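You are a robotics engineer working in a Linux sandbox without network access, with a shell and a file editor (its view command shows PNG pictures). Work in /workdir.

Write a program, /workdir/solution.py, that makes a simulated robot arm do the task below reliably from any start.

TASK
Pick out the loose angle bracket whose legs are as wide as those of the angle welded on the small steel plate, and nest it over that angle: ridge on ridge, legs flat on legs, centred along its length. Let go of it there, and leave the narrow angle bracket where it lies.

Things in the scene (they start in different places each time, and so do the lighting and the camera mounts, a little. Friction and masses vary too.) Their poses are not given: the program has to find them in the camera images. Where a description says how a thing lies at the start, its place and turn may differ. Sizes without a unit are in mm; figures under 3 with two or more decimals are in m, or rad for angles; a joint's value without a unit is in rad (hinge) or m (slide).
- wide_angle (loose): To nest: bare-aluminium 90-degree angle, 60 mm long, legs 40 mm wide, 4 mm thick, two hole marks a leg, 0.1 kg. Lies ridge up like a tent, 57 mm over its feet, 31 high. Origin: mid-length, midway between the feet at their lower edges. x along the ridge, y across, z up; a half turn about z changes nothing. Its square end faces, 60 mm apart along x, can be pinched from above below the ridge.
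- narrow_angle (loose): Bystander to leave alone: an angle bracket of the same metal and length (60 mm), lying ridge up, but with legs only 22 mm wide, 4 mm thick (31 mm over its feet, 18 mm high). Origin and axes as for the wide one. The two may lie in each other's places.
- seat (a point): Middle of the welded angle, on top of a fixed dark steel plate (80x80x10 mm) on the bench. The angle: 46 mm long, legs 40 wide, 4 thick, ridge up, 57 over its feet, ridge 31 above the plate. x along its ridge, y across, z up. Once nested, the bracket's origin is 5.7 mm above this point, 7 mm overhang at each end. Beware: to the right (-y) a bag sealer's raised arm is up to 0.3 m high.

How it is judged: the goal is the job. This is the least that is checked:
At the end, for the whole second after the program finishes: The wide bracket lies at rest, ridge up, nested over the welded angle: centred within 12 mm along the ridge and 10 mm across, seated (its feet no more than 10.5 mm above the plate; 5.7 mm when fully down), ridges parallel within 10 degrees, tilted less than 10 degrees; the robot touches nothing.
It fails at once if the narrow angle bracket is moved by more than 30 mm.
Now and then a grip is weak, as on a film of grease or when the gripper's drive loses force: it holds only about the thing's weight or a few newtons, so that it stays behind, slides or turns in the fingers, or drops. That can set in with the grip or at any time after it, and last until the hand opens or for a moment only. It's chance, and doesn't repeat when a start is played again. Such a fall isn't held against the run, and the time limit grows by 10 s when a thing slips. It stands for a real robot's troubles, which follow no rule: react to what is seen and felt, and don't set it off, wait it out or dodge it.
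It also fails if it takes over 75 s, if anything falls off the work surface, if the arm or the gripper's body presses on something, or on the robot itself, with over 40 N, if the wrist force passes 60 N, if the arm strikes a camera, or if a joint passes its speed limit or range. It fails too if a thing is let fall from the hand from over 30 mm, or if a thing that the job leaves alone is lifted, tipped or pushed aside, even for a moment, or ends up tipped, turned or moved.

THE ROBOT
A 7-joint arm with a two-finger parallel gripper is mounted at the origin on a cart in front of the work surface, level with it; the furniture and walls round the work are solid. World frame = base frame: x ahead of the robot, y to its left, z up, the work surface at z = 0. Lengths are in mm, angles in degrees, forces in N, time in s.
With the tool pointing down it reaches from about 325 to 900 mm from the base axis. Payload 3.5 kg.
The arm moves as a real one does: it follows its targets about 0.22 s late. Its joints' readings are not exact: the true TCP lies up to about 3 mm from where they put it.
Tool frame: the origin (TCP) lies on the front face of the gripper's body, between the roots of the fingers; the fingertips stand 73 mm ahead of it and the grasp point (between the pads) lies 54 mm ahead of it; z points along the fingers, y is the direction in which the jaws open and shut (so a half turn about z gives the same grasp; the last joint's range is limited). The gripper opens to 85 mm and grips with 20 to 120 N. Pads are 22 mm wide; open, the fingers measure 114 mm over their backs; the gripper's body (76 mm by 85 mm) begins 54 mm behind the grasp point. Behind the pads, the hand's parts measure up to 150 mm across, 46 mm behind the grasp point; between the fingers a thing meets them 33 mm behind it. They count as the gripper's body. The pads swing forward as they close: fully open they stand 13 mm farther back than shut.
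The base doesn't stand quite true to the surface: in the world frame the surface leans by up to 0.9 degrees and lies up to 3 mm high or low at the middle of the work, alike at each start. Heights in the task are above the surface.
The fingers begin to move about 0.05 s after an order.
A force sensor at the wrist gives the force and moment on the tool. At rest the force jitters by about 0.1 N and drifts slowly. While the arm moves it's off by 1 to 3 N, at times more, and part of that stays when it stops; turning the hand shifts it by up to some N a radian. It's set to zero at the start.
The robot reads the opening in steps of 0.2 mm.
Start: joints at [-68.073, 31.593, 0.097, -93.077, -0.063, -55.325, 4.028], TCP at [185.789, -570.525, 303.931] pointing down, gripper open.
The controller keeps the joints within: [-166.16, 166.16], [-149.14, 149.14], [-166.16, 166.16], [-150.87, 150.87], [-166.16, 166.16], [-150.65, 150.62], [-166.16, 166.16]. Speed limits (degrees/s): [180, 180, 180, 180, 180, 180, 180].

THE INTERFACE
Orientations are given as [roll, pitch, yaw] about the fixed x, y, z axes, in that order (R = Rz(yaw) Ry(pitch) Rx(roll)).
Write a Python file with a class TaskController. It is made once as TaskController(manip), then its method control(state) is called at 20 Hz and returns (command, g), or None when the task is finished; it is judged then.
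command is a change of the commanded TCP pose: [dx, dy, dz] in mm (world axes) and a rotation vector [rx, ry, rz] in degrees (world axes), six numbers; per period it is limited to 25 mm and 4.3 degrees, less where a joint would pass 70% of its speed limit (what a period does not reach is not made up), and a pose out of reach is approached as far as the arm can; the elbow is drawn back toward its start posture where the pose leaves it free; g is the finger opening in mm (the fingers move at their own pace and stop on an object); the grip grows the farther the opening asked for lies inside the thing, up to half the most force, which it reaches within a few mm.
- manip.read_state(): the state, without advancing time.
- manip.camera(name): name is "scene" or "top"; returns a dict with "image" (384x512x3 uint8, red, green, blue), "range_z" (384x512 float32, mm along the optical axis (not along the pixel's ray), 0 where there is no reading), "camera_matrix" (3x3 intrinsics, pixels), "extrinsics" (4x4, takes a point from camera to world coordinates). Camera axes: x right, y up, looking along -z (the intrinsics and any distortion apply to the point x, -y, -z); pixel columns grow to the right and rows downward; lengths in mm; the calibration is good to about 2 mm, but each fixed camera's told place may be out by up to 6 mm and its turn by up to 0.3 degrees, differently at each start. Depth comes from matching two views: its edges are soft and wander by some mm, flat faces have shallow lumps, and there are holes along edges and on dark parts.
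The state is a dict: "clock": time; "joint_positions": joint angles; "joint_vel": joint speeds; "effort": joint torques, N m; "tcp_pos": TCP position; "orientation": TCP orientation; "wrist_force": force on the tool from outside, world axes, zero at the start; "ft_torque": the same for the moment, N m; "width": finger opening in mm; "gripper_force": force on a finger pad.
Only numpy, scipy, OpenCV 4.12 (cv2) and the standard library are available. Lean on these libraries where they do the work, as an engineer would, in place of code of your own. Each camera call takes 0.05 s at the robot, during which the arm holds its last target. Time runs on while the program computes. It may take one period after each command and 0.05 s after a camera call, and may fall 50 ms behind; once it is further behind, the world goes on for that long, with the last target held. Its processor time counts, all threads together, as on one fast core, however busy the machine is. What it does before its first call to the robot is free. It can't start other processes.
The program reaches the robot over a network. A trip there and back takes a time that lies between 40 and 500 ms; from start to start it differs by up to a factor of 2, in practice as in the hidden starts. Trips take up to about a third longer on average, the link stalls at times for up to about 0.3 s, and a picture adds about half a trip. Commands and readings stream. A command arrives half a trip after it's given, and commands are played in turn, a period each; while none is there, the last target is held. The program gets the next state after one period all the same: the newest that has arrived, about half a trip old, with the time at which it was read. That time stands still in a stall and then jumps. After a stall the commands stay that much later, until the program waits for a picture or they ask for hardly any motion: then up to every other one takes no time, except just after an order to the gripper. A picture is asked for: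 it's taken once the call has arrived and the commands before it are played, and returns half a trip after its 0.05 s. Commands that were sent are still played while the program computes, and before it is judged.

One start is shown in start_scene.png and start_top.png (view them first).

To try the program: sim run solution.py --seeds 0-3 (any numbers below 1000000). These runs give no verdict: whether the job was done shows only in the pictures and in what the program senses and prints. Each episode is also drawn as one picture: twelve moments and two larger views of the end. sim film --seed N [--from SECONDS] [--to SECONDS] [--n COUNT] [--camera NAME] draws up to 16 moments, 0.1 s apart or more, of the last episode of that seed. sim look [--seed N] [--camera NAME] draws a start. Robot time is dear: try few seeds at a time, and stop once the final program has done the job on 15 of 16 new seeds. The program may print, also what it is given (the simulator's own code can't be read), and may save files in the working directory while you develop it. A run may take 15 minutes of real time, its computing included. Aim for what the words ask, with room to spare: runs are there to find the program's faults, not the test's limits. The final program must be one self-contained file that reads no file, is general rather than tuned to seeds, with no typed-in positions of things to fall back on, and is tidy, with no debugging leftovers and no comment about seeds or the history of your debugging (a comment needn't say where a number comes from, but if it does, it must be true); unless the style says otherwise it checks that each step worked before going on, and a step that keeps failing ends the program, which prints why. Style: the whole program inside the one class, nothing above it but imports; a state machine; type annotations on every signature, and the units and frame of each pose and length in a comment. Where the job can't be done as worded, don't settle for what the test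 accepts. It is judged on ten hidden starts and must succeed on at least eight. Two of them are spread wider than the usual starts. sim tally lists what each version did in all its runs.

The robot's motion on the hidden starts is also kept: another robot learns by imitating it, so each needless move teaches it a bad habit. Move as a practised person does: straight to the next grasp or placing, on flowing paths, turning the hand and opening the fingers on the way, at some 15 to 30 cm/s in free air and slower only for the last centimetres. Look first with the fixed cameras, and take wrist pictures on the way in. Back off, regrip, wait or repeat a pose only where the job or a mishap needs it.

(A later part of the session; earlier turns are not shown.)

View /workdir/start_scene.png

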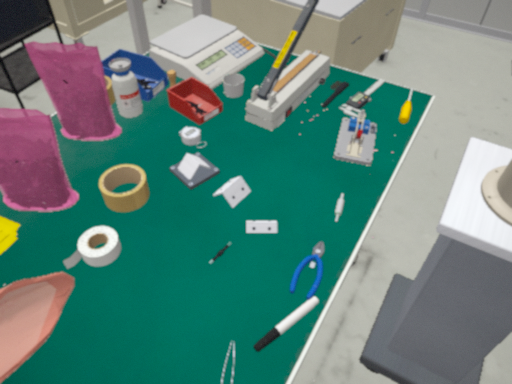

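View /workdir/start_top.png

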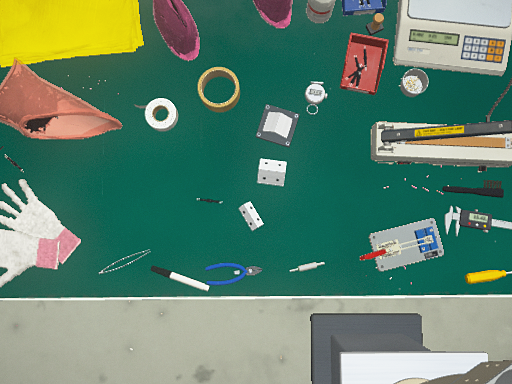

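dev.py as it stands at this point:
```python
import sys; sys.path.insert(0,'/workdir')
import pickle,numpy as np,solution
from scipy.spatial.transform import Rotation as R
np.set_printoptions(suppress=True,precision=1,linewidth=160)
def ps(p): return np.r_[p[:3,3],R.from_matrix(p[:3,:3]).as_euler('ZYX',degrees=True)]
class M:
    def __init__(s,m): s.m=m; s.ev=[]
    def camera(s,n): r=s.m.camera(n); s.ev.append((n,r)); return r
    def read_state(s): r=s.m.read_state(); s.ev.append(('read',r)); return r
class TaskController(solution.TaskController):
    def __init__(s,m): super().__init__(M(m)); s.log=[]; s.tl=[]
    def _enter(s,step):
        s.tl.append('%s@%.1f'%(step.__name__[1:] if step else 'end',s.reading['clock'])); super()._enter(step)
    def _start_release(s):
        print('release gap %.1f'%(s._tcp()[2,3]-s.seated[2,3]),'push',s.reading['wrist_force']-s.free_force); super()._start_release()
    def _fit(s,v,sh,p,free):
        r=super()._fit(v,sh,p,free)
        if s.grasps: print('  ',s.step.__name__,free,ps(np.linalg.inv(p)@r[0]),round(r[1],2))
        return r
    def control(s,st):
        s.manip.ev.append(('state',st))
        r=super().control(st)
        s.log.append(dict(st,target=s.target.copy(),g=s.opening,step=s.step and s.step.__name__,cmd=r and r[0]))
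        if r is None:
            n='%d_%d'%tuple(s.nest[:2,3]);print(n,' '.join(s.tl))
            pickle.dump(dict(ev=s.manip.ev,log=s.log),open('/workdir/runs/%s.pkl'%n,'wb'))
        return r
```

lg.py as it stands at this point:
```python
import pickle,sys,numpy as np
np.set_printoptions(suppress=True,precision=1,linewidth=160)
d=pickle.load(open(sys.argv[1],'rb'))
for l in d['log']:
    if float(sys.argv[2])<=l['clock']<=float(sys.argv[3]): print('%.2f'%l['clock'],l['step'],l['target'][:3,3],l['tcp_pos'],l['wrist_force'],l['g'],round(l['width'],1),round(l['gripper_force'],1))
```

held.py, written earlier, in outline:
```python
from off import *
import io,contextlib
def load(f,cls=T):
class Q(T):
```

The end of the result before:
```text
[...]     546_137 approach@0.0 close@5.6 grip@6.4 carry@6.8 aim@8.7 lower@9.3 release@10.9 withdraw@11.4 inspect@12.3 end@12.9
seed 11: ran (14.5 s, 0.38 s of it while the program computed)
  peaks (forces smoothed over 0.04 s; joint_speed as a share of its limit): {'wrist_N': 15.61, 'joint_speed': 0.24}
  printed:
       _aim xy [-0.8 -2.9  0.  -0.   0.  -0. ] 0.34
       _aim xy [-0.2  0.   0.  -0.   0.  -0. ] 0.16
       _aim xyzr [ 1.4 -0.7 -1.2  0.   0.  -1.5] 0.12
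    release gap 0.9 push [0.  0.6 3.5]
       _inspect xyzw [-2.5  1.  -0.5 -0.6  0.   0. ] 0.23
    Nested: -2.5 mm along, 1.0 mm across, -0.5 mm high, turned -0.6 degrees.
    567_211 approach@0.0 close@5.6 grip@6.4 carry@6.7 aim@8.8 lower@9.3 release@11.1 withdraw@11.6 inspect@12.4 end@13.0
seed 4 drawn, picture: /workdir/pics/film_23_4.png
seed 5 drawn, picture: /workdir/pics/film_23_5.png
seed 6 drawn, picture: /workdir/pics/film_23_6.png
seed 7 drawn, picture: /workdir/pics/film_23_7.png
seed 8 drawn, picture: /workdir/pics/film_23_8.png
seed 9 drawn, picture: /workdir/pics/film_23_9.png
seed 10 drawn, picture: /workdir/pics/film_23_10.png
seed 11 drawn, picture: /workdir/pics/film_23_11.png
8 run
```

```bash
cd /workdir; cat > drop.py <<'E'
import sys; sys.path.insert(0,'/workdir')
import dev,numpy as np
class TaskController(dev.TaskController):
    n=None;done=0
    def control(s,st):
        r=super().control(st)
        if r is not None and s.step==s._carry and s.grasps==1:
            if s.n is None: s.n=len(s.path); s.f=np.random.default_rng(int(s.nest[0,3]*10)).uniform(.35,.9); print('drop at',s.f)
            if len(s.path)<s.n*(1-s.f) and s.done<4:
                s.done+=1; return r[0],62.
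        return r
E
sim run drop.py --seeds 12-17
```

View /workdir/pics/film_23_10.png

```text
seed 12: ran (18.47 s, 0.78 s of it while the program computed)
  peaks (forces smoothed over 0.04 s; joint_speed as a share of its limit): {'wrist_N': 34.77, 'joint_speed': 0.31}
  printed:
    drop at 0.4207501534550272
    Looking again: the bracket slipped out of the fingers.
       _search xyzw [  1.4   0.2  -9.2 -11.5   0.    0. ] 1.0
       _search xyzwpr [-7.3 -2.9 -0.3  2.2  0.8 -1.1] 0.45
       _search xyw [0.3 0.1 0.  0.7 0.  0. ] 0.47
    Fetching the bracket, which is off its seat by -157.0 mm along, -93.7 mm across, -15.7 mm high, turned -65.1 degrees.
    Looking again: a finger came down on something.
       _search xyzw [  1.7   0.8  -8.3 -11.8   0.    0. ] 0.97
       _search xyzwpr [-7.5 -3.  -0.6  2.2  0.2 -2.1] 0.98
       _search xyzwpr [-21.8   0.8   6.3  -6.6  21.1  16. ] 4.13
       _search xyzw [  2.5   0.2  -7.8 -10.3   0.    0. ] 0.97
       _search xyzwpr [-8.7 -2.5 -1.7  2.3  0.2 -1.9] 1.06
       _search xyzwpr [-21.3   0.3   3.6  -5.5  15.6  11.4] 4.19
       _search xyzw [  2.    0.3  -8.7 -11.5   0.    0. ] 0.97
       _search xyzwpr [-9.3 -2.3 -1.7  2.   0.4 -1.8] 1.06
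       _search xyzwpr [-20.8   0.7   5.   -7.5  17.2  15.1] 4.2
    Giving up: the wide bracket is not seen lying ridge up anywhere.
    410_211 approach@0.0 close@5.6 grip@6.4 carry@6.8 back_off@8.1 search@9.3 approach@9.9 close@11.5 back_off@11.9 search@13.0 back_off@13.6 search@14.6 back_off@15.2 search@16.3 end@16.9
seed 13: ran (18.25 s, 0.4 s of it while the program computed)
  peaks (forces smoothed over 0.04 s; joint_speed as a share of its limit): {'wrist_N': 14.29, 'joint_speed': 0.37}
  printed:
    drop at 0.5065621637971769
    Looking again: the bracket slipped out of the fingers.
       _search xyzw [-3.6  1.7 -6.6 -9.   0.   0. ] 0.79
       _search xyzwpr [-1.9 -1.4  1.7 -5.4  0.8  9. ] 0.22
       _search xyzwpr [ -5.1 -10.3   4.3  -8.6  13.5 -11.5] 2.13
    Fetching the bracket, which is off its seat by 5.5 mm along, -76.0 mm across, -10.6 mm high, turned -49.0 degrees.
       _aim xy [ 5.1 -4.3  0.   0.   0.  -0. ] 0.53
       _aim xy [-0.7  0.4 -0.   0.   0.  -0. ] 0.32
       _aim xyzr [ 1.  -0.8 -0.8  0.   0.  -5.5] 0.16
    release gap 2.4 push [-0.9 -0.7  4.3]
       _inspect xyzw [-1.7  0.4  0.7  0.4  0.   0. ] 0.14
    Nested: -1.7 mm along, 0.4 mm across, 0.7 mm high, turned 0.4 degrees.
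    442_290 approach@0.0 close@5.6 grip@6.3 carry@6.5 back_off@8.1 search@9.0 approach@9.5 close@10.9 grip@11.6 carry@11.8 aim@13.5 lower@13.9 release@15.2 withdraw@15.5 inspect@16.4 end@16.8
seed 14: ran (19.05 s, 0.34 s of it while the program computed)
  peaks (forces smoothed over 0.04 s; joint_speed as a share of its limit): {'wrist_N': 11.38, 'joint_speed': 0.22}
  printed:
    drop at 0.79607867977992
    Looking again: the bracket slipped out of the fingers.
       _search xyzw [ 0.6 -0.2 -7.   4.1  0.   0. ] 0.92
       _search xyzwpr [-2.4 -7.9  0.6 -5.6 -0.7 -4.2] 0.35
       _search xyzwpr [ 2.2 -0.1 -2.2 -1.6  7.9 12.5] 1.81
       _search xyw [-0.4  0.2  0.  -1.   0.   0. ] 0.44
    Fetching the bracket, which is off its seat by -9.4 mm along, 85.2 mm across, -15.7 mm high, turned -1.7 degrees.
       _aim xy [-3.1  0.7  0.  -0.   0.  -0. ] 0.32
       _aim xy [-0.3 -0.1 -0.  -0.   0.  -0. ] 0.21
       _aim xyzr [ 0.2 -1.6 -0.7 -0.   0.  -5.2] 0.2
    release gap 0.3 push [-1.   0.3  3. ]
       _inspect xyzw [0.3 0.  0.5 0.3 0.  0. ] 0.18
    Nested: 0.3 mm along, 0.0 mm across, 0.5 mm high, turned 0.3 degrees.
    616_205 approach@0.0 close@5.6 grip@6.3 carry@6.6 back_off@8.6 search@9.4 approach@9.9 close@11.2 grip@12.0 carry@12.3 aim@13.7 lower@14.1 release@15.9 withdraw@16.3 inspect@17.1 end@17.6
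seed 15: stopped at 12.20 s: the force at the wrist passed 60 N (12.2 s, 0.29 s of it while the program computed)
  peaks (forces smoothed over 0.04 s; joint_speed as a share of its limit): {'wrist_N': 60.62, 'joint_speed': 0.31}
  printed:
    drop at 0.8049878623172219
    Looking again: the bracket slipped out of the fingers.
       _search xyzw [ 3.2 -0.4 -7.6 -7.6  0.   0. ] 1.18
       _search xyzwpr [ 0.7 -6.6  0.1 -5.  -2.5 -4.1] 0.21
       _search xyzwpr [-0.1 -5.1 -2.8  4.8  4.7 -7.8] 2.35
       _search xyw [-1.   0.6  0.  -1.3  0.   0. ] 0.33
    Fetching the bracket, which is off its seat by -64.6 mm along, -42.8 mm across, -15.7 mm high, turned 24.8 degrees.
    Looking again: a finger came down on something.
seed 16: ran (18.82 s, 0.47 s of it while the program computed)
  peaks (forces smoothed over 0.04 s; joint_speed as a share of its limit): {'wrist_N': 11.48, 'joint_speed': 0.44}
  printed:
    drop at 0.5412521715090568
    Looking again: the bracket slipped out of the fingers.
       _search xyzw [ 11.8   4.3   3.2 -39.7   0.    0. ] 0.4
       _search xyzwpr [-4.5  1.5 -0.7 -4.5  1.   0.6] 0.22
       _search xyzwpr [ -0.  -13.4   1.1   6.3   5.8 -10.1] 2.62
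       _search xyw [ 1.1 -0.2  0.  -0.2  0.   0. ] 0.24
    Fetching the bracket, which is off its seat by 63.8 mm along, -110.9 mm across, -15.7 mm high, turned -39.1 degrees.
       _aim xy [-0.  -0.3  0.  -0.   0.  -0. ] 0.27
       _aim xy [ 0.2 -0.   0.  -0.   0.  -0. ] 0.14
       _aim xyzr [ 0.6 -0.9 -0.5  0.   0.  -1.8] 0.11
    release gap 0.8 push [-0.2  1.2  3.9]
       _inspect xyzw [-0.3 -0.   1.3  0.2  0.   0. ] 0.17
    Nested: -0.3 mm along, -0.0 mm across, 1.3 mm high, turned 0.2 degrees.
    574_154 approach@0.0 close@5.7 grip@6.3 carry@6.6 back_off@8.2 search@9.3 approach@9.8 close@11.0 grip@11.7 carry@12.0 aim@13.6 lower@14.1 release@15.7 withdraw@16.1 inspect@16.9 end@17.4
seed 17: ran (19.76 s, 0.47 s of it while the program computed)
  peaks (forces smoothed over 0.04 s; joint_speed as a share of its limit): {'wrist_N': 12.86, 'joint_speed': 0.24}
  printed:
    drop at 0.4700310652561322
    Looking again: the bracket slipped out of the fingers.
       _search xyzw [  5.2  -0.9  -6.8 -23.5   0.    0. ] 0.79
       _search xyzwpr [ 3.3 -7.8  0.1 11.4 -3.2 -2.3] 0.26
       _search xyzwpr [-2.1 -4.1 -3.   5.5  4.8 -8.7] 2.76
       _search xyw [-1.2  0.   0.  -2.4  0.   0. ] 0.36
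    Fetching the bracket, which is off its seat by -55.1 mm along, 138.4 mm across, -15.7 mm high, turned 17.6 degrees.
       _aim xy [-0.4 -1.1  0.  -0.   0.  -0. ] 0.3
       _aim xy [-0.6 -0.   0.  -0.   0.  -0. ] 0.13
       _aim xyzr [ 0.2 -1.2 -2.  -0.   0.  -6.3] 0.12
    release gap 1.0 push [0.1 2.2 3.1]
       _inspect xyzw [-1.3  0.7  0.   0.2  0.   0. ] 0.13
    Nested: -1.3 mm along, 0.7 mm across, 0.0 mm high, turned 0.2 degrees.
    539_135 approach@0.0 close@5.6 grip@6.4 carry@6.8 back_off@8.3 search@9.5 approach@10.2 close@11.4 grip@12.1 carry@12.5 aim@14.1 lower@14.7 release@16.4 withdraw@16.8 inspect@17.7 end@18.2
seed 12 drawn, picture: /workdir/pics/film_29_12.png
seed 13 drawn, picture: /workdir/pics/film_29_13.png
seed 14 drawn, picture: /workdir/pics/film_29_14.png
seed 15 drawn, picture: /workdir/pics/film_29_15.png
seed 16 drawn, picture: /workdir/pics/film_29_16.png
seed 17 drawn, picture: /workdir/pics/film_29_17.png
6 run
```

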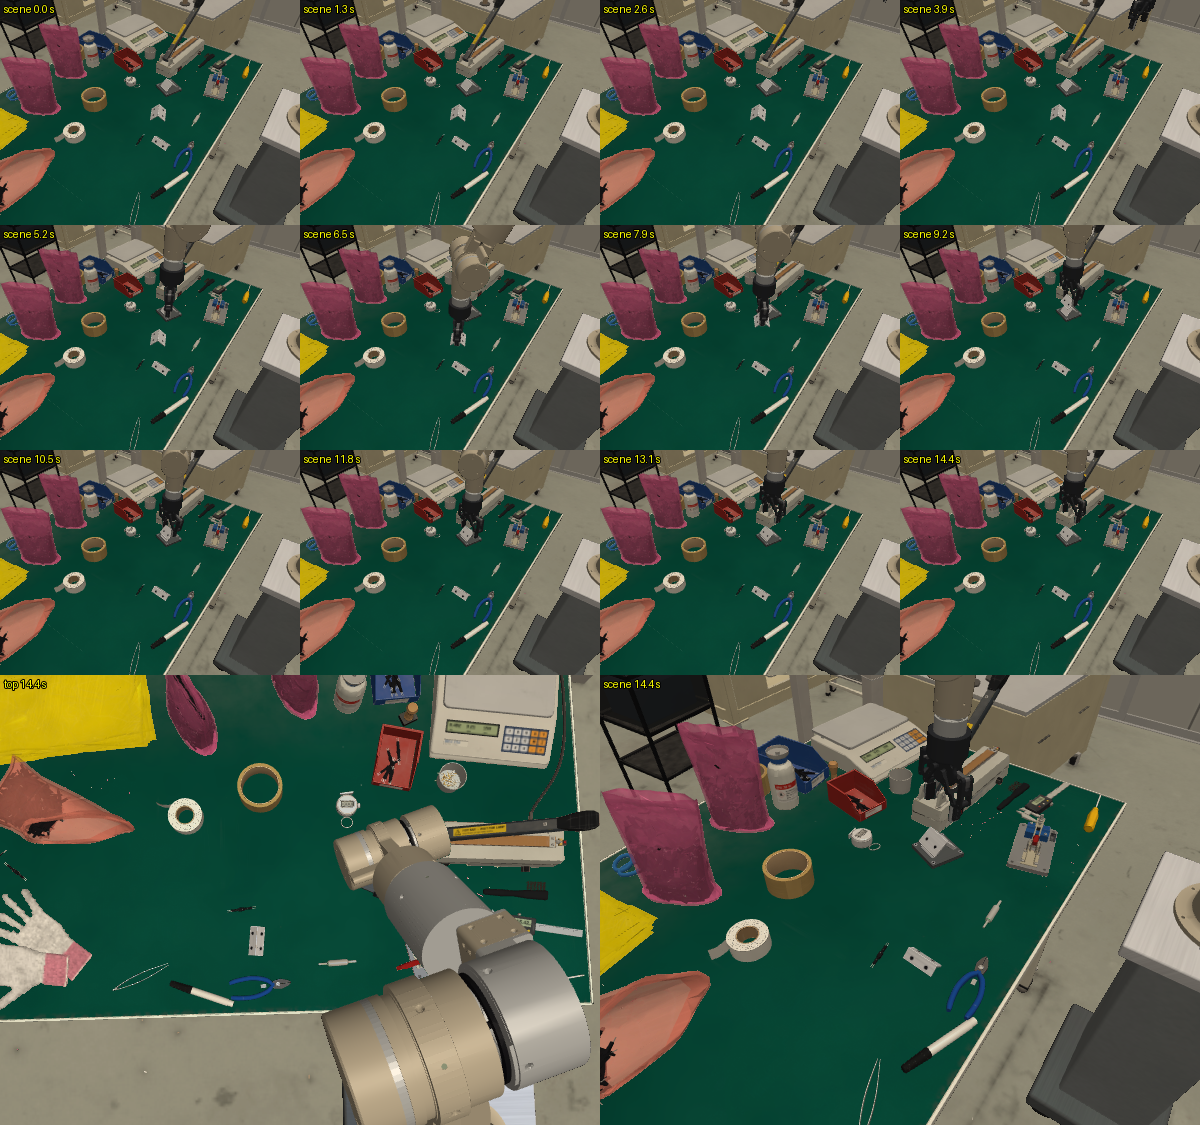

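View /workdir/pics/film_29_12.png

View /workdir/pics/film_29_15.png

```bash
cd /workdir; python3 lg.py runs/410_211.pkl 11.3 12.6; cat > show2.py <<'E'
from held import *
c,m,out=load(sys.argv[1]);row=[]
for p in [m.shots['scene']]+[o[1] for o in out[:2]]:
    v=c._view(p,c.scene_pose,c.scene_background);b=c._window(v,c._moved(c.bracket,(0,0,0)));b=tuple(slice(x.start-15,x.stop+15) for x in b)
    row.append(cv2.resize(v.rgb.astype(np.uint8)[b][...,::-1],(500,500),interpolation=cv2.INTER_NEAREST))
cv2.imwrite('a.png',np.hstack(row))
E
python3 show2.py runs/410_211.pkl
```

View /workdir/a.png

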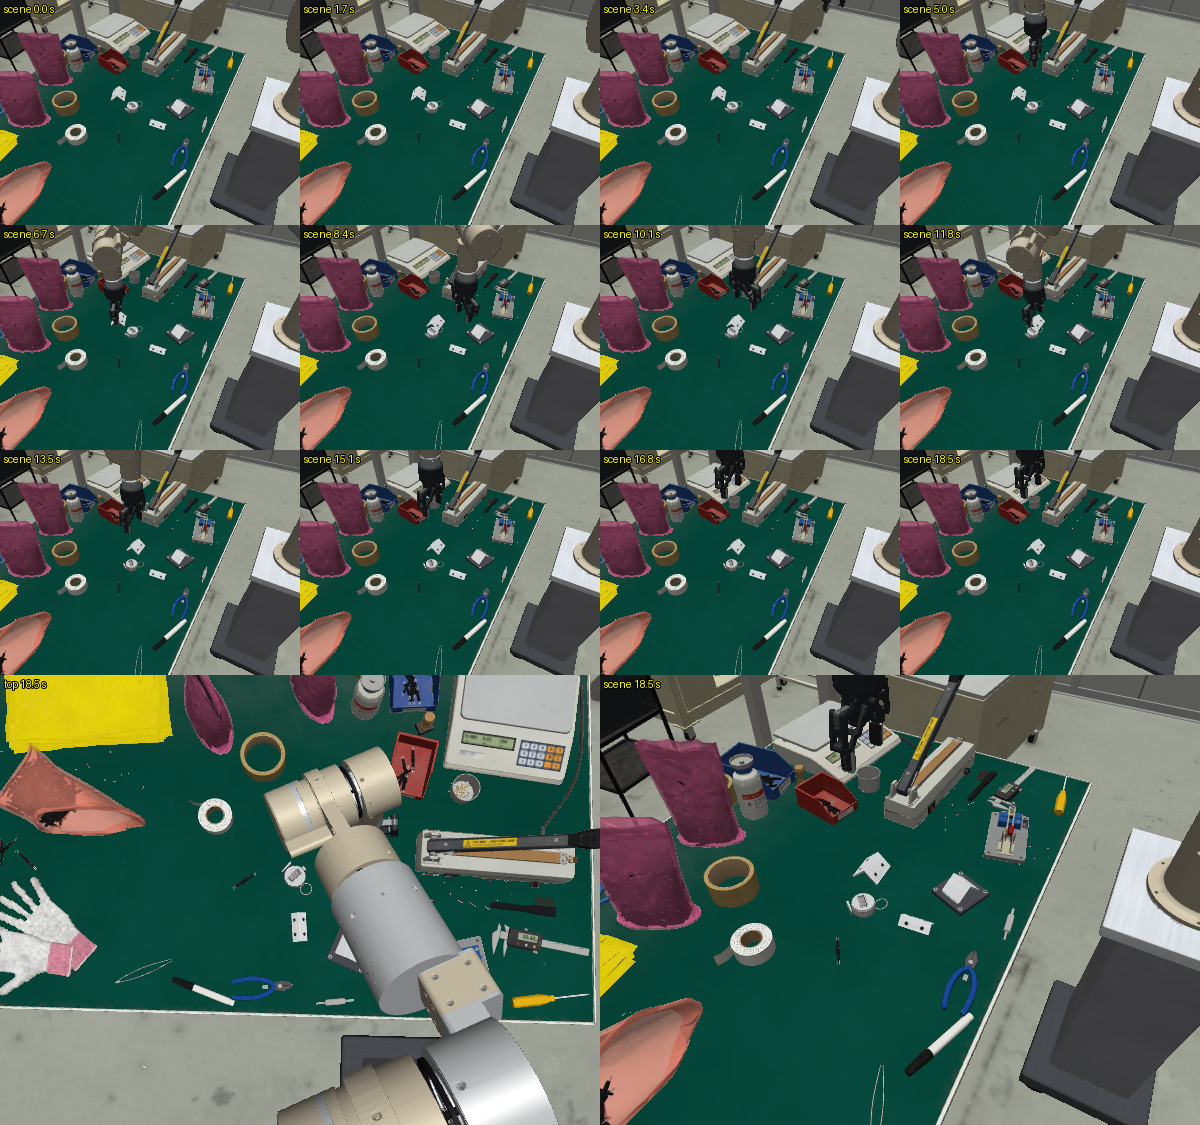

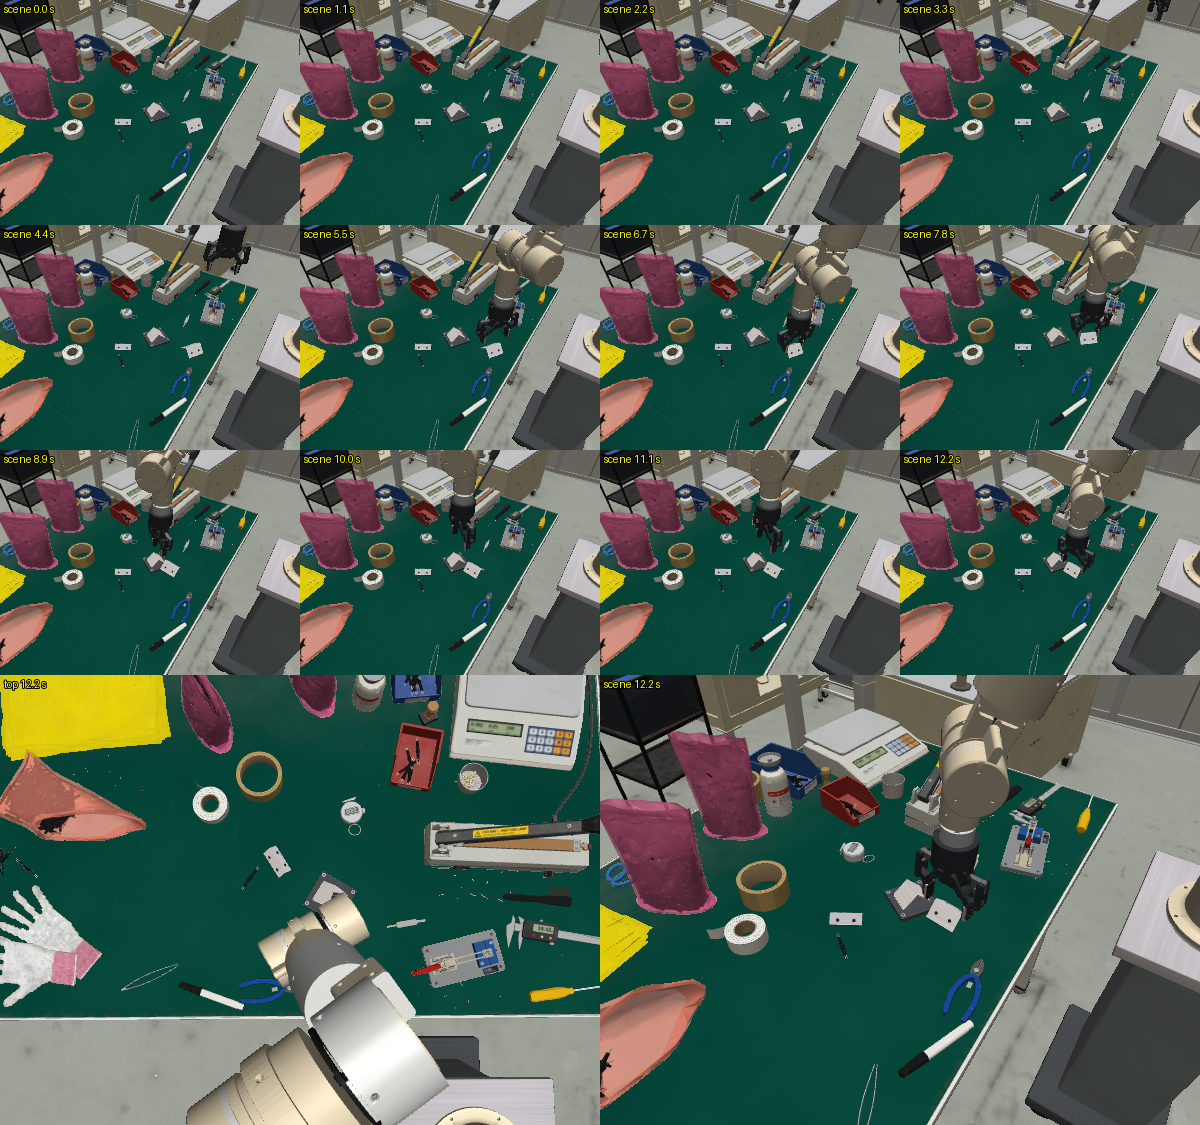

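```text
11.32 _approach [590.7 240.2  81.9] [585.4 239.4 130.1] [ 1.7 -0.1 -1. ] 85.0 85.0 0.0
11.37 _approach [590.7 240.2  79.7] [586.3 239.6 126.8] [ 0.7  0.2 -0.6] 85.0 85.0 0.0
11.43 _approach [590.7 240.2  79. ] [587.3 239.8 121.6] [ 0.7 -0.5  0.2] 85.0 85.0 0.0
11.47 _close [590.7 240.2  79. ] [587.9 240.  116.6] [-0.6 -1.5  0.7] 85.0 85.0 0.0
11.52 _close [590.7 240.2  79. ] [588.1 240.2 111.9] [ 2.1 -2.   1.1] 85.0 85.0 0.0
11.57 _close [590.7 240.2  79. ] [588.1 240.3 105.3] [ 1.2 -1.5  1.3] 85.0 85.0 0.0
11.62 _close [590.7 240.2  79. ] [588.1 240.4 100.9] [ 1.1 -1.3  1.3] 85.0 85.0 0.0
11.68 _close [590.7 240.2  79. ] [588.1 240.4  95.7] [ 1.3 -0.4  0.3] 82.0 85.0 0.0
11.72 _close [590.7 240.2  79. ] [588.3 240.3  92.6] [ 1.  -0.1  0.5] 79.0 85.0 0.0
11.78 _close [590.7 240.2  79. ] [588.6 240.1  89. ] [ 0.8 -1.  -0.8] 76.0 85.0 0.0
11.81 _close [590.7 240.2  79. ] [589.  240.1  87.3] [ 1.  -0.8 -0.7] 73.0 85.0 0.0
11.87 _close [590.7 240.2  79. ] [589.7 240.3  84.8] [ 1.6 -0.7 -1.2] 72.0 85.0 0.0
11.92 _back_off [590.7 240.2  79.7] [590.3 240.1  83.7] [-0.6 -2.4 18.1] 85.0 85.0 9.4
11.97 _back_off [590.7 240.2  81.8] [591.  239.6  83.6] [-1.6 -3.  21.5] 85.0 85.0 10.8
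12.03 _back_off [590.7 240.2  85.3] [591.8 239.4  83.6] [-1.1 -4.4 22.7] 85.0 85.0 11.1
12.07 _back_off [590.7 240.2  90.2] [592.4 239.2  83.6] [-2.6 -4.3 41. ] 85.0 83.8 21.2
12.12 _back_off [590.7 240.2  96.5] [594.3 239.2  84.4] [ 1.3 -4.  39.5] 85.0 80.9 19.8
12.18 _back_off [590.7 240.2 104.2] [596.3 238.9  84.9] [ 3.9 -5.3 38.7] 85.0 77.7 20.0
12.22 _back_off [590.8 240.2 113.3] [597.8 238.4  85.2] [ 7.3 -5.9 30. ] 85.0 74.8 15.5
12.28 _back_off [590.8 240.3 123.7] [594.3 238.6  82.4] [ 0.5 -1.   1.4] 85.0 72.5 0.0
12.30 _back_off [590.9 240.3 135.3] [591.6 239.1  80. ] [ 1.3 -1.4  0.2] 85.0 72.0 0.5
12.38 _back_off [591.  240.4 145.8] [589.  240.7  78.4] [ 0.7 -0.8 -0.6] 85.0 79.8 0.0
12.43 _back_off [591.1 240.4 154.8] [589.9 240.4  79.1] [ 1.6 -0.8  0.1] 85.0 84.6 0.0
12.47 _back_off [591.1 240.5 162.5] [590.  239.7  79.5] [ 1.4 -0.7 -0.8] 85.0 85.0 0.0
12.53 _back_off [591.2 240.5 168.8] [589.6 239.3  81.1] [ 1.5 -0.2 -0.6] 85.0 85.0 0.0
12.57 _back_off [591.3 240.5 173.7] [589.3 239.4  84.1] [ 1.1  0.5 -0.1] 85.0 85.0 0.0
```

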